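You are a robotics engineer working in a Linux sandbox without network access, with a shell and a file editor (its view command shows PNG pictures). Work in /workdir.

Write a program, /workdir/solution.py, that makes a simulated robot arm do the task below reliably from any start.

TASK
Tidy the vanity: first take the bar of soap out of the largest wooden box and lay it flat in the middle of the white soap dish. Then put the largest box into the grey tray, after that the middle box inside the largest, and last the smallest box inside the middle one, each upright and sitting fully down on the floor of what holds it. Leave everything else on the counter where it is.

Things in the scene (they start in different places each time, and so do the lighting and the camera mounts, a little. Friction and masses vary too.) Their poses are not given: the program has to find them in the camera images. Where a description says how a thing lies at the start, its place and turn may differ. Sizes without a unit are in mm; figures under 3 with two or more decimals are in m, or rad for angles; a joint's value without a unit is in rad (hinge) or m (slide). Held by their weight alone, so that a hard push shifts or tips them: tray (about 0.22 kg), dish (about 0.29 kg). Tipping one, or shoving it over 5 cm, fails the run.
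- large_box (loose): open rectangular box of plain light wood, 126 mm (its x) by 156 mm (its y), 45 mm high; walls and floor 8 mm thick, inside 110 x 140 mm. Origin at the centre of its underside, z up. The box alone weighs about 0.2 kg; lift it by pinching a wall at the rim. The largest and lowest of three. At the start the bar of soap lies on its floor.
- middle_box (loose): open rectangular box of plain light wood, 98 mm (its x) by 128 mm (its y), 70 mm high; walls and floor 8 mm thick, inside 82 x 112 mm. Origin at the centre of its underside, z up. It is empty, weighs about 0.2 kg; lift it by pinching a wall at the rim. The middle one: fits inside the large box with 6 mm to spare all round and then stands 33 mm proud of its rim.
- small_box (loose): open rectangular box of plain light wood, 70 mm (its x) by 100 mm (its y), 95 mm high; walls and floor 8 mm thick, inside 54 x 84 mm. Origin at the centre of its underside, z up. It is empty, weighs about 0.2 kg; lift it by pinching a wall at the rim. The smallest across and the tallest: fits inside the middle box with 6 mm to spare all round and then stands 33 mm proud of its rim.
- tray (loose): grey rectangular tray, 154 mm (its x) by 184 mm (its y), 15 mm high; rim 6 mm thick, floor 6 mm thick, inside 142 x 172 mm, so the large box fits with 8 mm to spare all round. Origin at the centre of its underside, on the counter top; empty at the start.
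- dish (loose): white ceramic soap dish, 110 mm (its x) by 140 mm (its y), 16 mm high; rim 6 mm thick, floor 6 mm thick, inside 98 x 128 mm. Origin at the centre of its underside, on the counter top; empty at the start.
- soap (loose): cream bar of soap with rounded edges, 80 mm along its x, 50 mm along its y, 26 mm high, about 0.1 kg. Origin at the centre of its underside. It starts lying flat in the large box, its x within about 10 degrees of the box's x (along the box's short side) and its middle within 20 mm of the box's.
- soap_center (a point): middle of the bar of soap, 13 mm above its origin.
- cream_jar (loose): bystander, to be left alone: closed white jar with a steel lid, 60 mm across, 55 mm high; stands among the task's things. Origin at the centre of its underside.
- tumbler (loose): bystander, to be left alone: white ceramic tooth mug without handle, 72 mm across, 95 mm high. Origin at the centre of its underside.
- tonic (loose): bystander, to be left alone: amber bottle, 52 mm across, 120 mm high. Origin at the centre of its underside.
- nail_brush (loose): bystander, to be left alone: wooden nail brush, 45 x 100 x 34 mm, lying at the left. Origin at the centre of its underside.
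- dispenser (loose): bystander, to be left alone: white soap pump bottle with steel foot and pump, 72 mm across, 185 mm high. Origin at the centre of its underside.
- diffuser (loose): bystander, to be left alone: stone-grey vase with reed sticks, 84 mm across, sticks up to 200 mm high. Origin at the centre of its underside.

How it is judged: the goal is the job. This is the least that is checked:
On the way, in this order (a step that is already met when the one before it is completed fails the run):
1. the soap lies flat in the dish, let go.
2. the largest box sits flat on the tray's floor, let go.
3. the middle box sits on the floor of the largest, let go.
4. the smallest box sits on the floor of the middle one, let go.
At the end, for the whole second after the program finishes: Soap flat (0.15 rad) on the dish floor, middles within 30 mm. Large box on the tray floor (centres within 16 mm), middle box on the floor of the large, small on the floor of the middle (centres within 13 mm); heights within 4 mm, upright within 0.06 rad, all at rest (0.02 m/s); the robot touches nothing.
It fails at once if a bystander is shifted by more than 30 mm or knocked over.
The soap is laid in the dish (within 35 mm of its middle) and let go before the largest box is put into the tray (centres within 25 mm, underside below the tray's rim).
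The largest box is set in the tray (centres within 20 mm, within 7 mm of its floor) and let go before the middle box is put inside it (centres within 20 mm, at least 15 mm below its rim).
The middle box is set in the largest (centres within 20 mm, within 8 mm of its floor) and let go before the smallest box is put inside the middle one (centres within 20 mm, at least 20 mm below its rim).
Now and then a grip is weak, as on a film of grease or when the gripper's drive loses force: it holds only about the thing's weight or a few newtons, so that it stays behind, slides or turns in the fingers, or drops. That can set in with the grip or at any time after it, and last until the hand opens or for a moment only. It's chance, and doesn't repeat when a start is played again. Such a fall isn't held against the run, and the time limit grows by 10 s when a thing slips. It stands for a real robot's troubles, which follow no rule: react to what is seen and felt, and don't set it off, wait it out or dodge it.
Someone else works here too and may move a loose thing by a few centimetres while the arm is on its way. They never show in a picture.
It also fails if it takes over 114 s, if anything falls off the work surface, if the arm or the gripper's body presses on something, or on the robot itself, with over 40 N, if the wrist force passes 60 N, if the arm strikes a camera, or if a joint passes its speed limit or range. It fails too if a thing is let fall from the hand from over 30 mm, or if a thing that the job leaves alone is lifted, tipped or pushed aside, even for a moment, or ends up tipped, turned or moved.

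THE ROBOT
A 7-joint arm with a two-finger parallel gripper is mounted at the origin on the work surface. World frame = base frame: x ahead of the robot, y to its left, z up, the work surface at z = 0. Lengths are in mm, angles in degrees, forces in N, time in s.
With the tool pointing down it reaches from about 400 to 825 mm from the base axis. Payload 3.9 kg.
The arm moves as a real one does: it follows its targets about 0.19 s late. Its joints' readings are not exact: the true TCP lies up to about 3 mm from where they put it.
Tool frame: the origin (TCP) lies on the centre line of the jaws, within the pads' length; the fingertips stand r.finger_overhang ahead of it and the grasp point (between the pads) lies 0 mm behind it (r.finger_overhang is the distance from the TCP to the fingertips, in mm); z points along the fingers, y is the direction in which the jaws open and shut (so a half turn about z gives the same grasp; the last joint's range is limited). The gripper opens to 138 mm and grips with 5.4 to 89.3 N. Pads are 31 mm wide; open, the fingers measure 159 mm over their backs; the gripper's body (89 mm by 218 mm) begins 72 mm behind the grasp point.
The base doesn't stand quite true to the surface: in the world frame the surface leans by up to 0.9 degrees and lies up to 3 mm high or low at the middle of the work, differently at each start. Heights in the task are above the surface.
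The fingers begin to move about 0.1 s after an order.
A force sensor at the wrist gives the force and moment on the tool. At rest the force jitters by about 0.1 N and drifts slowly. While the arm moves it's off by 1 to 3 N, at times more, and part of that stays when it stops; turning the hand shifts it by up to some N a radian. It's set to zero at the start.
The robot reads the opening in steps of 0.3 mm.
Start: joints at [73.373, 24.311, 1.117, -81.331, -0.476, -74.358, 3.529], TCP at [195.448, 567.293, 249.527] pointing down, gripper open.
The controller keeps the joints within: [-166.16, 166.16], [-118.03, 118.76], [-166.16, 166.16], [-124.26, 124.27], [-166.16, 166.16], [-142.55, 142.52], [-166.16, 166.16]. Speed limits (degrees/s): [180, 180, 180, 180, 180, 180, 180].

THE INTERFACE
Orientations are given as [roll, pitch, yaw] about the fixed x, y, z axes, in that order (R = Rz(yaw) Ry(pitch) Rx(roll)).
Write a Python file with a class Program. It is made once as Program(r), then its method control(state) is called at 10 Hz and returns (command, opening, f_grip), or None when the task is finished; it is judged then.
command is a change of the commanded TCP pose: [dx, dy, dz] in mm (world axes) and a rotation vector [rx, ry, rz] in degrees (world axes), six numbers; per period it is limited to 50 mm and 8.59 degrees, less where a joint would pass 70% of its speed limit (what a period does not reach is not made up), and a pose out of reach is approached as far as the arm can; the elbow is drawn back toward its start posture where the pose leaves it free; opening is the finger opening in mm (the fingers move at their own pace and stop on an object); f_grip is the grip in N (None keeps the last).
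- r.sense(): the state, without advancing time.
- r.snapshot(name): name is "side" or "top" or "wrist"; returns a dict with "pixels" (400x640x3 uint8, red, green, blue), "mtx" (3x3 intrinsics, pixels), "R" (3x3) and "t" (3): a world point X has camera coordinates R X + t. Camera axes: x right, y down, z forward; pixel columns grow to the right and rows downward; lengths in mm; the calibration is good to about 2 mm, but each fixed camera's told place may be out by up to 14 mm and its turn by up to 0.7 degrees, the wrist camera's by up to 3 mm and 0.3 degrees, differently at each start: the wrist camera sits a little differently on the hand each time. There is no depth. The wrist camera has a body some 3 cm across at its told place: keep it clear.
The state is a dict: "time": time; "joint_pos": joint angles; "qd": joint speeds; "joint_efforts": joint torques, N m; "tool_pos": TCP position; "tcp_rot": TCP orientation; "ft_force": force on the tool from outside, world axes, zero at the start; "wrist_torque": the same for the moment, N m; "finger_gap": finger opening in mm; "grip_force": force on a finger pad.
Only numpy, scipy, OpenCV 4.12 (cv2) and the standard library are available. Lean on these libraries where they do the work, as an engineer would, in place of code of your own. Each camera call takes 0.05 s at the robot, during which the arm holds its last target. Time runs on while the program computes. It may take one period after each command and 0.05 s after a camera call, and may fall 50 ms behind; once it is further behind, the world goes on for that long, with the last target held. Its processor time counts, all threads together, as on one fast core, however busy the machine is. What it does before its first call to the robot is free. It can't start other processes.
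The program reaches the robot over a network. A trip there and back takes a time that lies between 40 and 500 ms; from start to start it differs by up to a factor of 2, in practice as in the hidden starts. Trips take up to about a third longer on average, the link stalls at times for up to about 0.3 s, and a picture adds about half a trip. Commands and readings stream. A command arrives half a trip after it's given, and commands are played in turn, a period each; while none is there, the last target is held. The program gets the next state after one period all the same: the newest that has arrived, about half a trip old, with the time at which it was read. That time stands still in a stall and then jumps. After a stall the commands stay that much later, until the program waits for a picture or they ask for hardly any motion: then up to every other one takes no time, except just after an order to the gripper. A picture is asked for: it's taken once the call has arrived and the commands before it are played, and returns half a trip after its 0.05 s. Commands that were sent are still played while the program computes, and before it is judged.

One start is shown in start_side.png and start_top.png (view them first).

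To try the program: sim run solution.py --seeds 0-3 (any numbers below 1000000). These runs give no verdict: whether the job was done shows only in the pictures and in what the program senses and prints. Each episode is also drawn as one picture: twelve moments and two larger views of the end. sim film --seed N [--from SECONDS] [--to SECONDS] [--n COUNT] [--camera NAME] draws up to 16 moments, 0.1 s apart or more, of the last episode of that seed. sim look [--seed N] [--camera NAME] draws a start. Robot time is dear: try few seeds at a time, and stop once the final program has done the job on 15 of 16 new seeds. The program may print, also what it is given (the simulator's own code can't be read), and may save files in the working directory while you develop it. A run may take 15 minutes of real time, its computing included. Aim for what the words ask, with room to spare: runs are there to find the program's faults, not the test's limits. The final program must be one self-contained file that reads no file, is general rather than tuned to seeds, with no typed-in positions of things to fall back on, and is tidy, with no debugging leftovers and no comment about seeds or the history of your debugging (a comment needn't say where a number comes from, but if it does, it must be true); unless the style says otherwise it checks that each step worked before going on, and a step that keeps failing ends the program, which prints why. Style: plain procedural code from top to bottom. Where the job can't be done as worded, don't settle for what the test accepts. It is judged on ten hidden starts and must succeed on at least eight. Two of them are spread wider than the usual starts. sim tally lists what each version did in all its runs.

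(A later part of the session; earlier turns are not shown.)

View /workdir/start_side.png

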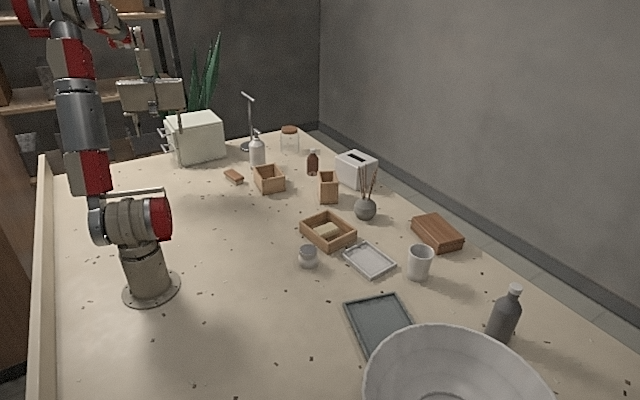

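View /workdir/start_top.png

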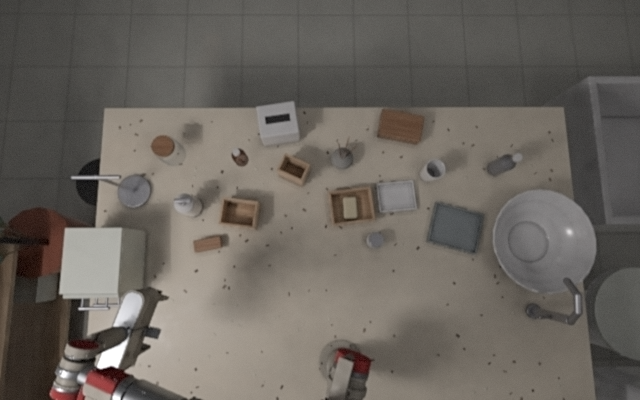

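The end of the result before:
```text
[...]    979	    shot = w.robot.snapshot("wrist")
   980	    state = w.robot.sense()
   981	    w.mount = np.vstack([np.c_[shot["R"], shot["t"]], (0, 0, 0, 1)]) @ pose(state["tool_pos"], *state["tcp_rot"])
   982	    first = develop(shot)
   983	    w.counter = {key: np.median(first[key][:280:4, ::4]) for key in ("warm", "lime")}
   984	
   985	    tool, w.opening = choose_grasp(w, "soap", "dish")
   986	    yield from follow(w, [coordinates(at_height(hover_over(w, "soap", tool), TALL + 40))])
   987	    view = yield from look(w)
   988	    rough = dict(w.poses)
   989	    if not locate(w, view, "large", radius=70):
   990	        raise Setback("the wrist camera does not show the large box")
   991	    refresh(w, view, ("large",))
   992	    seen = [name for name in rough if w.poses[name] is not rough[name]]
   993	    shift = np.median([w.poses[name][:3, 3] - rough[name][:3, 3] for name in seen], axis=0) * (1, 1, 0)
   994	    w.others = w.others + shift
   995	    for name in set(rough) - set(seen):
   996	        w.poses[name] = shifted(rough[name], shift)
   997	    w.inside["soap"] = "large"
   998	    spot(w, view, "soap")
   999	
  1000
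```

```bash
cd /workdir; cat -n dev.py | sed -n 1000,1100p; cat inject.off; ls; cat show.py lg.py; sim tally | tail -20
```

```text
  1000	
  1001	def tidy(w):
  1002	    try:
  1003	        yield from get_bearings(w)
  1004	        for name, target in JOB:
  1005	            print(f"  {name} t={w.state['time']:.1f}")  #DBG
  1006	            yield from transfer(w, name, target)
  1007	        print("done")
  1008	    except Setback as reason:
  1009	        print(f"giving up: {reason}")
  1010	        yield from wait(w, 10)  #DBG
  1011	        yield from look(w)  #DBG
  1012	    dump(w)  #DBG
  1013	
  1014	
  1015	import os, random  #DBG
  1016	PLAN = eval(open("/workdir/inject.txt").read()) if os.path.exists("/workdir/inject.txt") else {}  #DBG
  1017	def inject(w, st={}):  #DBG
  1018	    if w.held in PLAN and w.opening == 0:  #DBG
  1019	        st[w.held] = st.get(w.held, 0) + 1; st["on"] = w.held if st[w.held] > PLAN[w.held] else None  #DBG
  1020	        if st[w.held] == PLAN[w.held] + 1: print("INJECT", w.held, w.state["time"])  #DBG
  1021	    if st.get("on") and w.opening > 0: PLAN.pop(st.pop("on"))  #DBG
  1022	    return bool(st.get("on"))  #DBG
  1023	def dump(w):  #DBG
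  1024	    keep = ("pixels", "open", "dbg", "shot", "poses", "others", "P", "tool")  #DBG
  1025	    views = [{k: (v[k].astype(np.uint8) if k == "open" else v[k]) for k in keep if k in v} for v in w.views]  #DBG
  1026	    tag = "%d_%d" % (time.time() % 1e6, abs(w.views[0]["P"][0, 3]) % 1000)  #DBG
  1027	    pickle.dump({"views": views, "log": w.log, "counter": w.counter}, open(f"/workdir/data/r_{tag}.pkl", "wb"))  #DBG
  1028	    print("saved", tag)  #DBG
  1029	
  1030	
  1031	class Program:
  1032	    def __init__(self, r):
  1033	        self.w = SimpleNamespace(
  1034	            log=[], views=[],  #DBG
  1035	            robot=r, state=None, tool=pose(START[:3], *START[3:]), opening=138,
  1036	            mount=None, counter={}, poses={}, others=None, inside={}, ground={}, held=None, in_hand=None)
  1037	        self.steps = None
  1038	
  1039	    def control(self, state):
  1040	        try:
  1041	            if self.steps is None:
  1042	                self.w.state = state
  1043	                self.steps = tidy(self.w)
  1044	                return next(self.steps)
  1045	            return self.steps.send(state)
  1046	        except StopIteration:
  1047	            return None
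{"soap":random.SystemRandom().randint(20,32),"large":random.SystemRandom().randint(20,32),"middle":random.SystemRandom().randint(20,32),"small":random.SystemRandom().randint(20,32)}
bench.py
bench2.py
data
dbg.py
dev.py
inject.off
lg.py
lg2.py
m.png
m2.png
m3.png
mont.py
o.txt
pics
probe.py
rp.py
show.py
start_side.png
start_top.png
t1.py
t2.py
v.py
vis.py
zoom.py
import pickle,sys,glob,cv2,numpy as np
from dbg import draw
f=glob.glob(f'data/r_*{sys.argv[1]}*.pkl')[0]; D=pickle.load(open(f,'rb'))
idx=[int(a) for a in sys.argv[2:]] or range(len(D['views']))
ims=[draw(D['views'][i],str(i)) for i in idx]
cols=3 if len(ims)<=12 else 4
if cols==4: ims=[cv2.resize(m,None,fx=.75,fy=.75,interpolation=cv2.INTER_AREA) for m in ims]
while len(ims)%cols: ims.append(ims[0]*0)
cv2.imwrite('m.png',np.vstack([np.hstack(ims[i:i+cols]) for i in range(0,len(ims),cols)]))
import pickle,sys,glob,numpy as np
np.set_printoptions(precision=1,suppress=True,linewidth=200)
D=pickle.load(open(glob.glob(f'data/r_*{sys.argv[1]}*.pkl')[0],'rb'))
for p,o,g,s in D['log']:
    if float(sys.argv[2])<s['time']<float(sys.argv[3]): print(f"{s['time']:.2f}",p,s['tool_pos'],s['tcp_rot'],o,g,f"{s['finger_gap']:.1f} {s['grip_force']:.1f}",s['ft_force'],s['wrist_torque']*100)
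version 1, probe.py: 1 runs, on seeds 1; peak wrist force 1 N, highest fall 0 mm, largest shift of a thing to be left alone 0 mm
version 2, probe.py: 4 runs, on seeds 1-4; peak wrist force 4 N, highest fall 0 mm, largest shift of a thing to be left alone 0 mm
version 3, dev.py: 1 runs, on seeds 1; peak wrist force 16 N, highest fall 0 mm, largest shift of a thing to be left alone 0 mm
version 4, dev.py: 4 runs, on seeds 3,9,20,23; peak wrist force 28 N, highest fall 0 mm, largest shift of a thing to be left alone 0 mm
version 5, dev.py: 4 runs, on seeds 3,15,23,28; peak wrist force 17 N, highest fall 0 mm, largest shift of a thing to be left alone 0 mm
version 6, dev.py: 3 runs, on seeds 31-33; peak wrist force 15 N, highest fall 1 mm, largest shift of a thing to be left alone 0 mm
The program as it stands hasn't run.
```

```bash
cd /workdir; ls -t data/r_* | head -8; grep -v "grasp cost\|soap blob" o.txt | cut -c1-170 | sed -n 1,230p
```

```bash
cd /workdir; cat > gl.py <<'E'
import pickle,glob,numpy as np,os
for f in sorted(glob.glob('data/r_*.pkl'),key=os.path.getmtime)[-11:]:
    L=pickle.load(open(f,'rb'))['log']; print(f)
    for i in range(1,len(L)):
        if L[i][1]==0 and L[i-1][1]>0:
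            j=i
            while j<len(L) and L[j][1]==0: j+=1
            g=[L[k][3]['grip_force'] for k in range(i,j)]
            k=next((n for n,v in enumerate(g) if v>2),0)
            z=[L[n][0][2]-L[i][0][2] for n in range(i,j)]
            up=next((n for n,v in enumerate(z) if v>0.05),-1)
            gaps=[L[n][3]['finger_gap'] for n in range(i+k+3,j)] or [0]
            print('  ',f"{L[i][3]['time']:.1f}",k,up,np.round(g[k:k+9]).astype(int),'min later',round(min(g[k+5:] or [0])),'gap %.1f..%.1f'%(min(gaps),max(gaps)))
E
python3 gl.py
```

```text
data/r_216664_364.pkl
data/r_216657_659.pkl
data/r_216361_821.pkl
data/r_216361_25.pkl
data/r_216359_667.pkl
data/r_216355_496.pkl
data/r_215903_524.pkl
data/r_215882_821.pkl
seed 31: stopped at 114.01 s: out of time (114.01 s, 2.03 s of it while the program computed)
  peaks (forces smoothed over 0.04 s; joint_speed as a share of its limit): {'wrist_N': 12.53, 'joint_speed': 0.52}; upsets: ['dish was moved 18 mm at 11.3 s']
  printed:
    {'tray': 0.77, 'dish': 0.89, 'large': 0.72, 'middle': 0.77, 'small': 0.83}
        look 1 t=3.7 [455.  83. 240. 180.   0.   0.] err [-0.8  0.4 -0.1] -0.06 gap 68.2 grip 0 [ 0.2 -0.3 -0.7]
          large: score 0.80 share 0.98 str 2.10 [461.4  75.9  -3.1] yaw -1.4 tilt 0.2 moved [-18.6  -7.1  -3.1] -1.4
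          large: score 0.81 share 0.98 str 2.24 [461.5  75.9  -3.2] yaw -1.4 tilt 0.4 moved [ 0.1 -0.  -0.1] 0.0
      soap t=3.7
        look 2 t=5.5 [433.3  75.  150.  180.    0.   -4.6] err [0.3 0.3 0.6] -0.01 gap 68.2 grip 0 [-0.  -0.5 -0.2]
          large: score 0.80 share 0.85 str 1.99 [461.6  76.2  -2.4] yaw -1.4 tilt 0.6 moved [0.1 0.3 0.8] 0.0
        look 3 t=10.1 [458.5  73.2  94.  180.    0.   -4.5] err [  0.3   0.3 -10.7] 0.01 gap 49.9 grip 60 [-0.3 -0.4 -1. ]
    INJECT soap 11.975
        look 4 t=12.5 [ 409.2 -241.4   94.   180.     0.   -84. ] err [-0.9  0.6 -1.2] -0.05 gap 49.9 grip 5 [-0.4 -0.5 -2.7]
          dish: score 0.61 share 0.91 str 1.87 [ 418.1 -272.7   -4.6] yaw 5.5 tilt 0.1 moved [ 3.6 18.4 -4.6] -0.5
        look 5 t=14.5 [ 418.1 -272.7   48.4  180.     0.   -84.5] err [ 0.4 -0.2 -0.5] 0.03 gap 49.9 grip 5 [-0.9 -0.1 -1.5]
          dish: score 0.54 share 0.53 str 1.43 [ 418.1 -272.3   -4.9] yaw 5.5 tilt 0.1 moved [ 0.   0.4 -0.3] -0.0
          landed 0.4 from expected [-0.1 -0.3]
        look 6 t=20.0 [ 415.7 -247.4  150.   180.     0.   -84.5] err [ 0.4 -2.1 -0.6] -0.09 gap 64.0 grip 0 [-0.6 -0.6 -0.9]
          dish: score 0.93 share 0.98 str 2.91 [ 418.  -272.3   -4.9] yaw 5.4 tilt 0.2 moved [-0.1  0.  -0. ] -0.0
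          seated soap: [-1.3 -0.5  6. ] yaw 90.0
      large t=20.0
        look 7 t=23.7 [520.   49.8 150.  180.    0.   88.6] err [-1.  -3.5  0.3] -0.33 gap 27.8 grip 0 [-0.2 -0.1 -0.7]
          large: score 0.64 share 0.94 str 2.45 [463.6  79.2  -3.4] yaw -1.4 tilt 1.1 moved [ 2.  3. -1.] 0.0
    26.9 s: the grip on the large is weak
          NO TOUCH
        look 8 t=31.1 [522.   52.8 150.  180.    0.   88.6] err [ 0.3 -3.  -1.3] -0.48 gap 24.0 grip 0 [ 0.1  0.5 -0.8]
            cand 0.92 2.12 [467.8  80.2  -3. ] -1.6 1.4
            cand 0.76 1.57 [468.2  80.3  -2.4] -1.7 2.1
            cand 0.71 1.44 [469.8  80.3   0.1] -2.0 3.9
            cand 0.78 1.59 [468.2  80.3  -2.4] -1.7 2.1
            cand 0.78 1.59 [468.2  80.3  -2.5] -1.7 2.1
            cand 0.63 1.56 [468.1  80.   -2.9] -1.5 2.9
          rediscovered [467.8  80.2  -3. ] -1.6 1.4 None
          seated large: [-60.6 197.8  -3. ] yaw -15.6
        look 9 t=32.9 [526.   53.5 150.  180.    0.   88.4] err [ 0.  -0.6  0.2] -0.07 gap 27.8 grip 0 [-0.9  0.1 -0.2]
          large: score 0.63 share 0.94 str 2.43 [467.8  80.3  -2.9] yaw -1.6 tilt 1.6 moved [0.1 0.1 0.1] 0.1
    INJECT large 35.7917
    36.1 s: the grip on the large is weak
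          NO TOUCH
        look 10 t=40.3 [526.1  53.7 150.  180.    0.   88.4] err [ 0.2 -4.3 -1.2] -0.57 gap 24.0 grip 0 [-0.7  0.2 -0.6]
            cand 0.97 2.18 [473.4  80.6  -2.8] -1.8 1.5
            cand 0.90 1.87 [473.5  80.7  -2.6] -1.8 2.0
            cand 0.92 1.87 [473.6  80.7  -2.6] -1.8 2.0
            cand 0.92 1.89 [473.5  80.7  -2.6] -1.8 1.9
            cand 0.91 1.87 [473.6  80.7  -2.6] -1.8 2.0
            cand 0.79 1.71 [473.6  80.6  -2.6] -1.8 2.3
          rediscovered [473.4  80.6  -2.8] -1.8 1.5 None
          seated large: [-55.1 196.9  -2.8] yaw -15.8
        look 11 t=42.1 [531.6  53.8 150.  180.    0.   88.2] err [-0.1  0.1  0.1] -0.01 gap 27.8 grip 0 [-0.2  0.3 -0.3]
          large: score 0.64 share 0.96 str 2.46 [473.3  80.8  -3. ] yaw -1.8 tilt 1.6 moved [-0.1  0.1 -0.2] -0.0
        look 12 t=46.2 [532.2  78.9  71.1 180.    0.   88.2] err [-0.8  0.4 -8.1] -0.05 gap 7.7 grip 60 [-0.4 -0.2 -2.4]
          held large: share 0.65 str 0.95 spill 0 [2.  0.3 1.7] tilt 1.3
        look 13 t=48.3 [632.5 -82.4  80.2 181.5   0.3 104. ] err [ 0.   0.5 -0.1] 0.04 gap 7.7 grip 60 [-0.7 -0.1 -2.4]
          held large: share 0.78 str 1.56 spill 0 [0.4 0.1 0.1] tilt 0.3
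          tray: score 0.44 share 0.94 str 1.50 [578.7 -89.7  -5.5] yaw 13.4 tilt 0.1 moved [ 4.3  7.4 -5.5] -0.6
        look 14 t=50.0 [634.7 -76.6  58.4 181.3   0.1 103.5] err [ 0.1 -0.   0.3] -0.02 gap 7.7 grip 60 [-0.5  0.1 -2.3]
          held large: share 0.81 str 1.69 spill 0 [-0.  0.  0.] tilt 0.0
          tray: score 0.35 share 0.96 str 1.43 [578.4 -89.7  -5.7] yaw 13.4 tilt 0.1 moved [-0.3 -0.1 -0.3] -0.1
          landed 6.7 from expected [ 0.5 -0.1]
        look 15 t=54.6 [ 640.2 -101.2  150.   180.     0.   103.4] err [-1.1  0.9 -3.2] -0.21 gap 24.0 grip 0 [-0.1 -0.3 -1.2]
          large: score 0.58 share 0.80 str 2.43 [578.9 -90.    4.3] yaw 13.2 tilt 0.6 moved [ 0.4 -0.3 -2.7] -0.2
          seated large: [ 0.4 -0.4 10. ] yaw -0.2
      middle t=54.8
        look 16 t=57.7 [641.3 187.  150.  180.    0.   -8. ] err [0.1 2.5 3.5] 0.21 gap 28.2 grip 0 [-0.4 -0.6 -0.4]
          middle: score 0.79 share 0.78 str 1.69 [676.7 247.    1.5] yaw -8.1 tilt 0.3 moved [2.3 4.1 1.5] -0.1
    60.3 s: the grip on the middle is weak
          NO TOUCH
        look 17 t=63.5 [643.5 191.2 150.  180.    0.   -8.1] err [1.6 2.9 0.3] 0.26 gap 24.0 grip 0 [-0.4 -0.4 -1. ]
            cand 0.67 1.40 [677.3 244.7   1.8] -8.1 0.6
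            cand 0.71 1.27 [677.5 244.8   1.8] -8.1 0.7
            cand 0.84 1.18 [678.2 245.2   0.8] -8.5 2.0
            cand 0.71 1.27 [677.1 244.8   1.7] -8.1 0.5
            cand 0.58 1.00 [672.1 245.6   0.4] -7.4 4.0
            cand 0.85 1.34 [678.4 244.7   1.3] -8.5 2.0
            cand 0.80 1.43 [677.3 244.9   1.1] -8.4 1.0
            cand 0.84 1.18 [678.2 245.2   0.9] -8.5 2.0
            cand 0.36 0.68 [680.7 251.6  -0.4] -8.6 8.9
            cand 0.67 1.24 [677.4 244.7   1.8] -8.1 0.6
            cand 0.65 1.06 [678.1 241.9   4.4] -8.0 1.6
            cand 0.40 0.33 [675.2 227.1  28.3] -8.1 4.4
          rediscovered [677.3 244.9   1.1] -8.4 1.0 None
          seated middle: [172.  303.7  -3.2] yaw -21.6
        look 18 t=65.6 [643.8 189.2 150.  180.    0.   -8.4] err [-0.2  0.  -0. ] -0.00 gap 28.2 grip 0 [-0.3 -0.8 -0.6]
          middle: score 0.80 share 0.93 str 1.76 [677.4 244.8   1. ] yaw -8.4 tilt 1.3 moved [ 0.1 -0.1 -0.1] -0.0
        look 19 t=70.1 [668.6 185.5 175.5 180.    0.   -8.4] err [  1.3   0.4 -10.4] 0.01 gap 8.0 grip 42 [ 0.5 -0.  -2.1]
          held middle: share 0.81 str 1.16 spill 0 [ 0.9 -1.9 -0.4] tilt 1.6
    INJECT middle 70.4833
        look 20 t=72.7 [ 565.1 -113.4  175.8  179.6    1.2   13.1] err [0.5 0.3 0.6] -0.01 gap 8.3 grip 5 [-0.2 -0.1 -2.6]
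          held middle: share 0.79 str 1.04 spill 0 [-0.  -1.2 -1.5] tilt 0.3
          large: score 0.54 share 1.00 str 2.51 [578.2 -93.3   4.2] yaw 12.9 tilt 0.6 moved [-0.6 -3.3 -0.1] -0.3
        look 21 t=74.8 [ 591.7 -148.4  128.3  179.8    1.4   13.1] err [ 0.7 -0.5  0.8] -0.05 gap 8.3 grip 5 [-0.3 -0.2 -2.7]
          held middle: share 0.77 str 0.89 spill 0 [ 0.2 -0.1 -0.1] tilt 0.2
          large: score 0.42 share 0.72 str 1.77 [577.8 -93.5   4. ] yaw 13.0 tilt 0.5 moved [-0.4 -0.2 -0.2] 0.2
          landed -1.6 from expected [ 0.2 -0.3]
        look 22 t=81.0 [ 566.9 -154.2  155.5  180.     0.    13.3] err [ 4.9  1.6 -0.8] 0.08 gap 24.0 grip 0 [-0.3  0.3 -0.8]
          large: score 0.46 share 0.92 str 1.94 [578.1 -93.3   3.9] yaw 12.9 tilt 0.5 moved [ 0.3  0.2 -0.2] -0.1
          middle: score 0.00 share 0.91 str 1.49 [577.2 -92.4  10.8] yaw 13.5 tilt 0.1 moved [-0.9  1.   0.5] 0.6
          seated middle: [-0.7  1.2  6.9] yaw 0.6
      small t=81.0
        look 23 t=84.0 [555.3 329.2 170.  180.    0.   14. ] err [-0.7  0.8 -0.2] 0.18 gap 27.8 grip 0 [-0.  -0.7 -0.6]
          small: score 0.68 share 0.83 str 1.57 [571.  384.1  -0.2] yaw 12.8 tilt 0.3 moved [ 2.6  4.2 -0.2] -1.2
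        look 24 t=88.2 [581.2 339.2 185.1 180.    0.   12.8] err [  0.6  -0.7 -10.7] -0.08 gap 7.7 grip 60 [ 0.1 -0.6 -1. ]
          held small: share 0.93 str 1.13 spill 0 [ 0.9 -2.   0.2] tilt 0.8
    INJECT small 89.9
        look 25 t=91.0 [ 559.5 -102.8  199.8  180.     0.3   13.5] err [-0.7 -0.8  1.7] -0.23 gap 8.0 grip 5 [ 0.1 -0.6 -2.1]
          held small: share 0.88 str 0.88 spill 0 [-0.2  0.  -0.1] tilt 0.6
          large: score 0.49 share 0.94 str 1.94 [578.1 -93.8   4. ] yaw 13.0 tilt 0.5 moved [-0.  -0.5  0.1] 0.0
          middle: score 0.00 share 0.80 str 1.36 [577.5 -92.8  11.4] yaw 13.3 tilt 0.1 moved [0.3 0.  0.5] -0.3
        look 26 t=93.0 [ 587.9 -135.8  183.2  180.1    0.7   13.4] err [0.2 0.2 0.4] 0.06 gap 8.0 grip 5 [ 0.1 -0.2 -2.2]
          held small: share 0.80 str 0.75 spill 0 [ 0.1  0.  -0.1] tilt 0.0
          large: score 0.52 share 0.45 str 1.28 [580.1 -92.9   3.8] yaw 12.9 tilt 0.5 moved [ 2.   0.8 -0.1] -0.1
          middle: score 0.00 share 0.52 str 0.69 [582.  -91.3  11.3] yaw 13.2 tilt 0.1 moved [2.6 0.6 0. ] 0.0
        look 27 t=94.6 [ 592.4 -134.4  183.1  180.1    0.7   13.3] err [-0.   0.  -0.1] -0.01 gap 8.0 grip 5 [-0.1 -0.5 -2.3]
          held small: share 0.74 str 0.75 spill 0 [ 0.  0. -0.] tilt 0.0
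          large: score 0.50 share 0.68 str 1.20 [584.9 -91.8   3.8] yaw 12.9 tilt 0.4 moved [ 4.9  1.2 -0.1] 0.0
          middle: score 0.00 share 0.87 str 0.97 [584.1 -90.8  11.3] yaw 13.4 tilt 0.2 moved [-2.8 -0.6  0.1] 0.1
    96.1 s: the hand met something on its way
    96.7 s: the grip on the small is weak
        look 28 t=106.1 [ 595.2 -314.7  171.6  180.     0.    13.4] err [ 6.4  0.7 -0.2] 0.14 gap 24.0 grip 0 [-0.3 -0.8 -0.3]
            cand 0.90 1.85 [ 620.8 -262.5   -3.9] 8.1 1.0
            cand 0.88 1.64 [ 621.2 -262.1   -4.1] 8.2 1.3
            cand 0.88 1.62 [ 621.1 -262.    -4.1] 8.2 1.3
            cand 0.88 1.63 [ 621.2 -262.3   -4. ] 8.2 1.3
            cand 0.49 0.97 [ 619.4 -267.9   -0.7] 9.4 2.7
            cand 0.85 1.63 [ 621.2 -261.9   -4.2] 8.3 1.4
          rediscovered [ 620.8 -262.5   -3.9] 8.1 1.0 None
          seated small: [  -4.  -175.5  -15.1] yaw -5.2
        look 29 t=107.8 [ 602.5 -311.6  166.1  180.     0.     8.1] err [-0.3  0.1 -0. ] 0.02 gap 27.8 grip 0 [-0.2 -0.2 -0.8]
          small: score 0.35 share 0.84 str 1.88 [ 621.1 -263.3   -3.1] yaw 8.3 tilt 1.1 moved [ 0.3 -0.8  0.8] 0.2
        look 30 t=112.1 [ 627.7 -308.8  186.2  180.     0.     8.3] err [  0.4  -0.2 -11.1] 0.00 gap 7.7 grip 60 [-0.2 -0.5 -1.1]
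          held small: share 0.89 str 1.25 spill 0 [-0.1 -1.8 -0. ] tilt 1.0
seed 32: ran (80.28 s, 0.89 s of it while the program computed)
  peaks (forces smoothed over 0.04 s; joint_speed as a share of its limit): {'wrist_N': 14.3, 'joint_speed': 0.39}
  printed:
    {'tray': 0.78, 'dish': 0.83, 'large': 0.67, 'middle': 0.59, 'small': 0.5}
        look 1 t=3.7 [480.9 264.7 240.  180.    0.  -28. ] err [-0.2 -0.1 -0.4] -0.05 gap 68.2 grip 0 [-0.4  1.  -0.2]
          large: score 0.59 share 0.93 str 2.31 [505.7 237.7   0.9] yaw -28.3 tilt 0.0 moved [  2.7 -15.3   0.9] -0.3
          large: score 0.63 share 0.91 str 2.44 [505.7 237.7   0.9] yaw -28.3 tilt 0.1 moved [-0. -0.  0.] 0.0
      soap t=3.7
        look 2 t=5.6 [484.9 254.6 150.  180.    0.  -34. ] err [-0.2  0.4 -0.2] -0.04 gap 68.2 grip 0 [-0.5  0.5 -0.2]
          large: score 0.52 share 0.88 str 1.96 [505.7 237.2   0.6] yaw -28.3 tilt 0.0 moved [ 0.  -0.5 -0.3] -0.1
        look 3 t=10.4 [505.9 239.9 109.  180.    0.  -33.1] err [  0.3   0.1 -10.8] -0.01 gap 49.9 grip 60 [-0.2  1.1 -1.3]
    INJECT soap 11.1333
        look 4 t=13.8 [ 553.7 -378.4  109.   180.     0.  -164. ] err [-2.1 -0.2  0.1] -0.15 gap 49.9 grip 5 [-0.2  0.9 -2.1]
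          dish: score 0.70 share 0.98 str 2.56 [ 531.7 -392.6    0.3] yaw 15.7 tilt 0.0 moved [ 2.  -7.3  0.3] -0.3
        look 5 t=15.8 [ 531.7 -392.6   53.3  180.     0.  -164.3] err [-0.2  0.2 -0.8] 0.01 gap 49.9 grip 5 [ 0.2  0.9 -1.6]
          dish: score 0.60 share 0.83 str 1.67 [ 531.  -392.8    0.3] yaw 15.4 tilt 0.0 moved [-0.7 -0.2 -0.1] -0.3
          landed 0.4 from expected [-0.1 -0.3]
        look 6 t=21.7 [ 555.1 -386.1  150.   180.     0.  -164.6] err [-1.  -1.7 -0.3] -0.10 gap 64.0 grip 0 [ 1.3  2.4 -0.7]
          dish: score 0.90 share 1.00 str 3.54 [ 532.1 -392.4    0.9] yaw 15.7 tilt 0.2 moved [1.1 0.3 0.6] 0.3
          seated soap: [-1.2 -2.1  6. ] yaw -0.4
      large t=21.9
        look 7 t=25.4 [ 465.7  287.2  150.   180.     0.  -118.3] err [ 0.1 -0.8  0.1] -0.00 gap 28.2 grip 0 [ 0.3  1.2 -0.6]
          large: score 0.70 share 0.64 str 2.28 [506.6 235.9   0.4] yaw -28.5 tilt 0.3 moved [ 0.9 -1.4 -0.2] -0.2
        look 8 t=30.1 [ 454.8  264.   124.5  180.     0.  -118.5] err [  0.3   0.1 -11.2] -0.01 gap 7.7 grip 60 [ 0.2  1.4 -1.7]
          held large: share 0.91 str 1.45 spill 0 [ 1.5  0.2 -0.6] tilt 0.5
    INJECT large 31.425
        look 9 t=33.3 [ 618.3 -193.4  125.2  179.7   -0.1  -76. ] err [-0.9  0.2  0.5] -0.20 gap 8.3 grip 5 [-0.1  0.9 -2.3]
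          held large: share 0.59 str 0.96 spill 0 [-1.   0.1 -1.7] tilt 0.1
          tray: score 0.53 share 0.86 str 2.18 [ 665.7 -207.9    2.3] yaw 13.9 tilt 0.1 moved [ 0.  -5.6  2.3] -0.1
        look 10 t=35.4 [ 608.5 -223.    72.1  179.6   -0.1  -75.6] err [ 0.  -0.2  0.3] 0.02 gap 8.3 grip 5 [-0.2  1.1 -1.9]
          held large: share 0.63 str 1.22 spill 0 [-0.5 -0.3  0.2] tilt 0.0
          tray: score 0.38 share 0.96 str 1.52 [ 666.  -208.1    1.9] yaw 13.7 tilt 0.1 moved [ 0.3 -0.2 -0.4] -0.2
          landed -3.3 from expected [ 0.5 -0.2]
        look 11 t=41.8 [ 603.  -197.8  150.   180.     0.   -76.2] err [ 4.6 -0.5 -0.6] 0.32 gap 24.0 grip 0 [ 0.1  2.  -0.1]
          large: score 0.69 share 0.51 str 2.45 [ 669.7 -207.4    6.8] yaw 13.8 tilt 0.2 moved [3.7 0.7 2.1] 0.1
          seated large: [ 3.7 -0.2  4.8] yaw 0.1
      middle t=41.9
        look 12 t=44.4 [459.1  26.5 150.  180.    0.  -86. ] err [-0.1 -0.2  0.3] 0.01 gap 28.2 grip 0 [ 0.2  1.1 -0.4]
          middle: score 0.44 share 0.73 str 1.75 [510.2   3.3   0.6] yaw 2.2 tilt 0.2 moved [ 4.5 -1.4  0.6] -1.8
        look 13 t=48.7 [465.2   1.5 131.1 180.    0.  -87.8] err [ -1.3   0.2 -11.2] -0.07 gap 7.7 grip 60 [-0.2  0.5 -2.7]
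          held middle: share 0.69 str 0.98 spill 0 [ 1.2 -1.  -0.5] tilt 0.0
    INJECT middle 49.3833
        look 14 t=51.1 [ 636.  -195.1  146.5  179.8    0.   -76.2] err [-0.3 -0.5  0.1] -0.20 gap 8.3 grip 5 [-0.2  1.1 -2.7]
          held middle: share 0.51 str 0.58 spill 0 [-0.3  0.3 -0.8] tilt 0.1
          large: score 0.46 share 0.88 str 2.24 [ 668.4 -208.     7.1] yaw 13.8 tilt 0.3 moved [-1.2 -0.6  0.4] -0.0
        look 15 t=53.0 [ 623.9 -218.5  130.5  179.9    0.1  -75.9] err [0.6 1.7 0.2] 0.11 gap 8.3 grip 5 [-0.2  1.  -2.6]
          held middle: share 0.55 str 0.66 spill 0 [-0.  -0.2 -0.1] tilt 0.0
          large: score 0.39 share 0.90 str 1.73 [ 668.5 -207.8    7.5] yaw 13.5 tilt 0.4 moved [0.1 0.2 0.4] -0.2
          landed -0.5 from expected [ 0.2 -0.4]
        look 16 t=59.5 [ 617.9 -193.6  160.   180.     0.   -76.2] err [4.5 3.8 1. ] 0.52 gap 24.0 grip 0 [-0.4  1.  -0.3]
          large: score 0.41 share 0.86 str 2.17 [ 668.9 -208.4    7.6] yaw 13.6 tilt 0.4 moved [ 0.4 -0.6  0.1] 0.0
          middle: score 0.00 share 0.62 str 1.23 [ 670.  -208.1   15.6] yaw 13.8 tilt 0.1 moved [1.1 0.2 0.5] 0.2
          seated middle: [ 1.2 -0.   8. ] yaw 0.2
      small t=59.6
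        look 17 t=61.9 [676.5  46.1 170.  180.   -0.  -20. ] err [-0.4  0.3  0.2] 0.09 gap 28.2 grip 0 [ 0.4  0.8 -0.4]
          small: score 0.37 share 0.94 str 1.83 [716.8  77.8  -0.5] yaw -20.4 tilt 0.3 moved [ 1.1 -2.9 -0.5] -0.4
        look 18 t=66.3 [700.8  34.7 190.  180.    0.  -20.4] err [  0.5  -2.  -11. ] -0.16 gap 7.7 grip 60 [-0.4  0.3 -2.5]
          held small: share 0.72 str 0.83 spill 4 [0.3 1.6 1.6] tilt 0.5
    INJECT small 67.2417
        look 19 t=69.8 [ 688.1 -198.   203.3  179.7    0.  -166.2] err [-0.8  0.9  1.6] 0.07 gap 8.0 grip 5 [ 0.   0.6 -2.5]
          held small: share 0.68 str 0.76 spill 0 [ 0.3 -0.5  0.2] tilt 0.2
          large: score 0.31 share 0.78 str 1.97 [ 667.5 -207.2    7.6] yaw 13.9 tilt 0.4 moved [-1.4  1.1  0. ] 0.4
          middle: score 0.00 share 0.88 str 1.54 [ 668.9 -209.6   15.8] yaw 13.8 tilt 0.1 moved [ 0.2 -2.6  0.2] -0.3
        look 20 t=71.8 [ 657.6 -164.3  186.1  179.7    0.3 -165.8] err [0.2 1.7 0.2] 0.16 gap 8.0 grip 5 [ 0.3  1.3 -2.8]
          held small: share 0.68 str 0.77 spill 0 [ 0.3 -0.3  0.4] tilt 0.1
          large: score 0.46 share 0.58 str 1.84 [ 668.1 -209.8    7.7] yaw 13.9 tilt 0.3 moved [ 0.6 -2.5  0.1] 0.0
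          middle: score 0.00 share 0.49 str 0.86 [ 669.3 -208.7   15.9] yaw 13.9 tilt 0.1 moved [-0.1  3.4  0. ] 0.0
          landed 0.3 from expected [0.4 0.2]
        look 21 t=78.8 [ 682.6 -157.5  194.3  180.     0.  -165.8] err [-3.  -3.4  3.4] -0.21 gap 24.0 grip 0 [-0.2  0.9 -0.8]
          large: score 0.44 share 0.59 str 2.07 [ 668.5 -209.3    7.8] yaw 13.6 tilt 0.3 moved [0.4 0.5 0. ] -0.3
          middle: score 0.00 share 0.62 str 0.88 [ 669.1 -208.5   16. ] yaw 13.6 tilt 0.1 moved [-0.7 -0.3  0. ] 0.1
          small: score 0.00 share 0.75 str 1.05 [ 670.7 -209.6   24.6] yaw -166.1 tilt 0.0 moved [ 1.7 -1.   0.3] 0.3
          seated small: [ 1.4 -1.4  8.6] yaw 0.3
    done
    saved 216657_659
seed 33: ran (90.6 s, 2.48 s of it while the program computed)
  peaks (forces smoothed over 0.04 s; joint_speed as a share of its limit): {'wrist_N': 15.01, 'joint_speed': 0.47}; upsets: ['dish was moved 18 mm at 11.5 s']
  printed:
    {'tray': 0.75, 'dish': 0.84, 'large': 0.82, 'middle': 0.85, 'small': 0.84}
        look 1 t=3.6 [405.4  55.7 240.  180.    0.   10. ] err [-1.4  0.   0. ] -0.16 gap 67.8 grip 0 [ 0.9 -0.4 -0.3]
          large: score 0.97 share 0.97 str 2.54 [437.   60.7  -0.8] yaw 9.5 tilt 0.2 moved [ 7.   0.7 -0.8] -0.5
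          large: score 0.95 share 0.97 str 2.70 [437.   60.7  -0.8] yaw 9.5 tilt 0.3 moved [-0. -0. -0.] 0.0
      soap t=3.6
        look 2 t=5.4 [413.4  37.1 150.  180.    0.   14.4] err [ 0.1 -0.   0.5] -0.04 gap 67.8 grip 0 [ 0.7 -0.2 -0.1]
          large: score 0.85 share 0.94 str 2.22 [436.8  60.3  -1.1] yaw 9.5 tilt 0.3 moved [-0.2 -0.3 -0.3] -0.0
        look 3 t=10.1 [437.5  43.3 162.1 180.   15.   14.5] err [ -0.7  -0.  -11.5] -0.01 gap 49.9 grip 60 [ 1.1 -0.8 -0.7]
    INJECT soap 11.3583
        look 4 t=12.7 [ 683.1 -250.6  162.1  180.    15.   104. ] err [-2.3 -1.9  1.3] -0.10 gap 49.9 grip 5 [ 0.3 -0.7 -1.4]
          dish: score 0.81 share 0.98 str 2.72 [ 693.2 -219.2   -4.2] yaw 14.7 tilt 0.0 moved [16.2  7.1 -4.2] 0.7
        look 5 t=15.1 [ 693.2 -219.2   50.9  180.    15.   104.7] err [-0.2  0.   0.2] -0.05 gap 49.9 grip 5 [ 0.3 -0.3 -0.9]
          dish: score 0.57 share 0.59 str 1.57 [ 693.  -219.    -4.3] yaw 14.6 tilt 0.1 moved [-0.2  0.1 -0.1] -0.0
          landed 1.5 from expected [ 0.2 -0.3]
        look 6 t=20.3 [ 699.3 -243.2  150.   180.     0.   104.6] err [ -4.  -10.5   8.3] -0.90 gap 64.0 grip 0 [ 1.8  3.1 -0.6]
          dish: score 0.97 share 0.99 str 3.47 [ 693.  -218.7   -4.1] yaw 14.6 tilt 0.1 moved [-0.   0.3  0.3] 0.0
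          seated soap: [-0.1 -0.8  6. ] yaw 89.3
      large t=20.8
        look 7 t=23.3 [499.1  45.3 150.  180.    0.   99.5] err [ 0.3 -0.5  0.1] -0.01 gap 28.2 grip 0 [ 0.6 -0.6 -0.4]
          large: score 0.77 share 0.93 str 2.54 [433.5  61.4  -1.2] yaw 9.5 tilt 0.4 moved [-3.3  1.  -0.1] 0.0
        look 8 t=27.4 [491.7  71.1 109.7 180.    0.   99.5] err [  0.1   0.8 -11.6] -0.04 gap 7.7 grip 60 [ 0.4 -0.5 -1.8]
```

```text
data/r_215678_906.pkl
   7.9 5 5 [38 40 40 40 40 40 40 40 40] min later 25 gap 49.9..49.9
   23.0 5 6 [ 3 60 60 60 60 60 60 60 60] min later 25 gap 7.7..8.0
   39.8 7 7 [60 60 60 60 60 60 60 60 60] min later 25 gap 7.7..8.0
   57.7 6 6 [60 60 60 60 60 60 60 60 60] min later 25 gap 7.7..8.0
data/r_215875_667.pkl
   8.3 6 6 [40 40 40 40 40 40 40 40 40] min later 15 gap 49.9..49.9
   26.7 6 6 [60 60 60 60 60 60 60 60 60] min later 22 gap 7.7..8.0
   43.0 6 6 [60 60 60 60 60 60 60 60 60] min later 22 gap 7.7..8.0
data/r_215877_809.pkl
   7.6 5 5 [40 40 40 40 40 40 40 40 40] min later 15 gap 49.9..49.9
   26.6 5 5 [ 3 60 60 60 60 60 60 60 60] min later 22 gap 7.7..8.0
   44.5 5 5 [15 60 45  9  9  9  9  9  9] min later 0 gap 0.3..8.0
data/r_215882_821.pkl
   7.4 7 7 [40 40 20 20 20 20 20 20 20] min later 15 gap 49.9..49.9
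   27.7 5 5 [60 60 60 60 60 60 60 60 60] min later 22 gap 7.7..8.0
   45.4 5 5 [60 60 60 60 60 60 60 60 60] min later 60 gap 7.7..7.7
data/r_215903_524.pkl
   7.9 6 6 [40 40 40 40 40 40 40 40 40] min later 15 gap 49.9..49.9
   26.6 6 6 [60 60 60 60 60 60 60 60 60] min later 22 gap 7.7..8.0
   45.8 6 6 [60 60 60 60 60 60 60 60 60] min later 22 gap 7.7..8.0
   65.5 6 6 [60 60 60 60 60 60 60 60 60] min later 22 gap 7.7..8.0
data/r_216355_496.pkl
   7.8 6 7 [60 60 60 60 60 60 60 60 60] min later 60 gap 49.9..49.9
   27.7 5 6 [18 60 60 60 60 60 60 60 60] min later 60 gap 7.7..7.7
   48.2 6 7 [60 60 60 60 60 60 60 60 60] min later 33 gap 7.7..8.0
   66.9 6 7 [60 60 60 60 60 60 60 60 60] min later 60 gap 7.7..7.7
data/r_216359_667.pkl
   8.4 6 7 [60 60 60 60 25  8  8  8  8] min later 8 gap 49.9..49.9
   17.4 6 7 [60 60 60 60 60 60 60 60 60] min later 60 gap 49.6..49.6
   34.5 5 7 [ 3 60 60 60 60 60 60 60 60] min later 60 gap 7.7..8.0
   52.2 6 7 [60 60 60 60 60 60 60 60 60] min later 60 gap 7.7..7.7
   70.4 6 7 [60 60 60 60 60 60 60 60 60] min later 60 gap 7.7..7.7
data/r_216361_25.pkl
   7.4 7 8 [60 60 60 60 60 60 60 60 60] min later 60 gap 49.6..49.9
   27.4 5 6 [60 60 60 60 60 60 60 60 60] min later 60 gap 7.7..7.7
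   46.1 6 7 [60 60 60 60 60 60 60 60 60] min later 60 gap 7.7..7.7
   64.7 6 7 [60 60 60 60 60 60 60 60 60] min later 60 gap 7.7..7.7
data/r_216361_821.pkl
   7.4 7 8 [60 60 60 60 60 60 60 60 60] min later 60 gap 49.6..49.6
   28.3 6 7 [60 25  7  6  6  6  6  6  6] min later 6 gap 8.0..8.0
   36.7 6 7 [60 60 60 60 60 60 60 60 60] min later 60 gap 7.7..7.7
   54.7 6 7 [60 60 60 60 60 60 60 60 60] min later 60 gap 7.7..7.7
   72.1 6 7 [60 60 60 60 60 60 60 60 60] min later 60 gap 7.7..7.7
data/r_216657_659.pkl
   7.8 7 8 [60 60 60 60 60 60 60 60 60] min later 5 gap 49.9..49.9
   27.5 6 7 [60 60 60 60 60 60 60 60 60] min later 5 gap 7.7..8.3
   46.3 6 7 [60 60 60 60 60 60 60 60 60] min later 5 gap 7.7..8.3
   63.9 5 6 [10 60 60 60 60 60 60 60 60] min later 5 gap 7.7..8.0
data/r_216664_364.pkl
   7.6 5 6 [60 60 60 60 60 60 60 60 60] min later 5 gap 49.9..49.9
   25.3 4 5 [13 60 60 60 60 60 60 60 60] min later 5 gap 7.7..11.8
   43.5 4 5 [60 60 60 60 60 60 60 60 60] min later 60 gap 7.7..7.7
```

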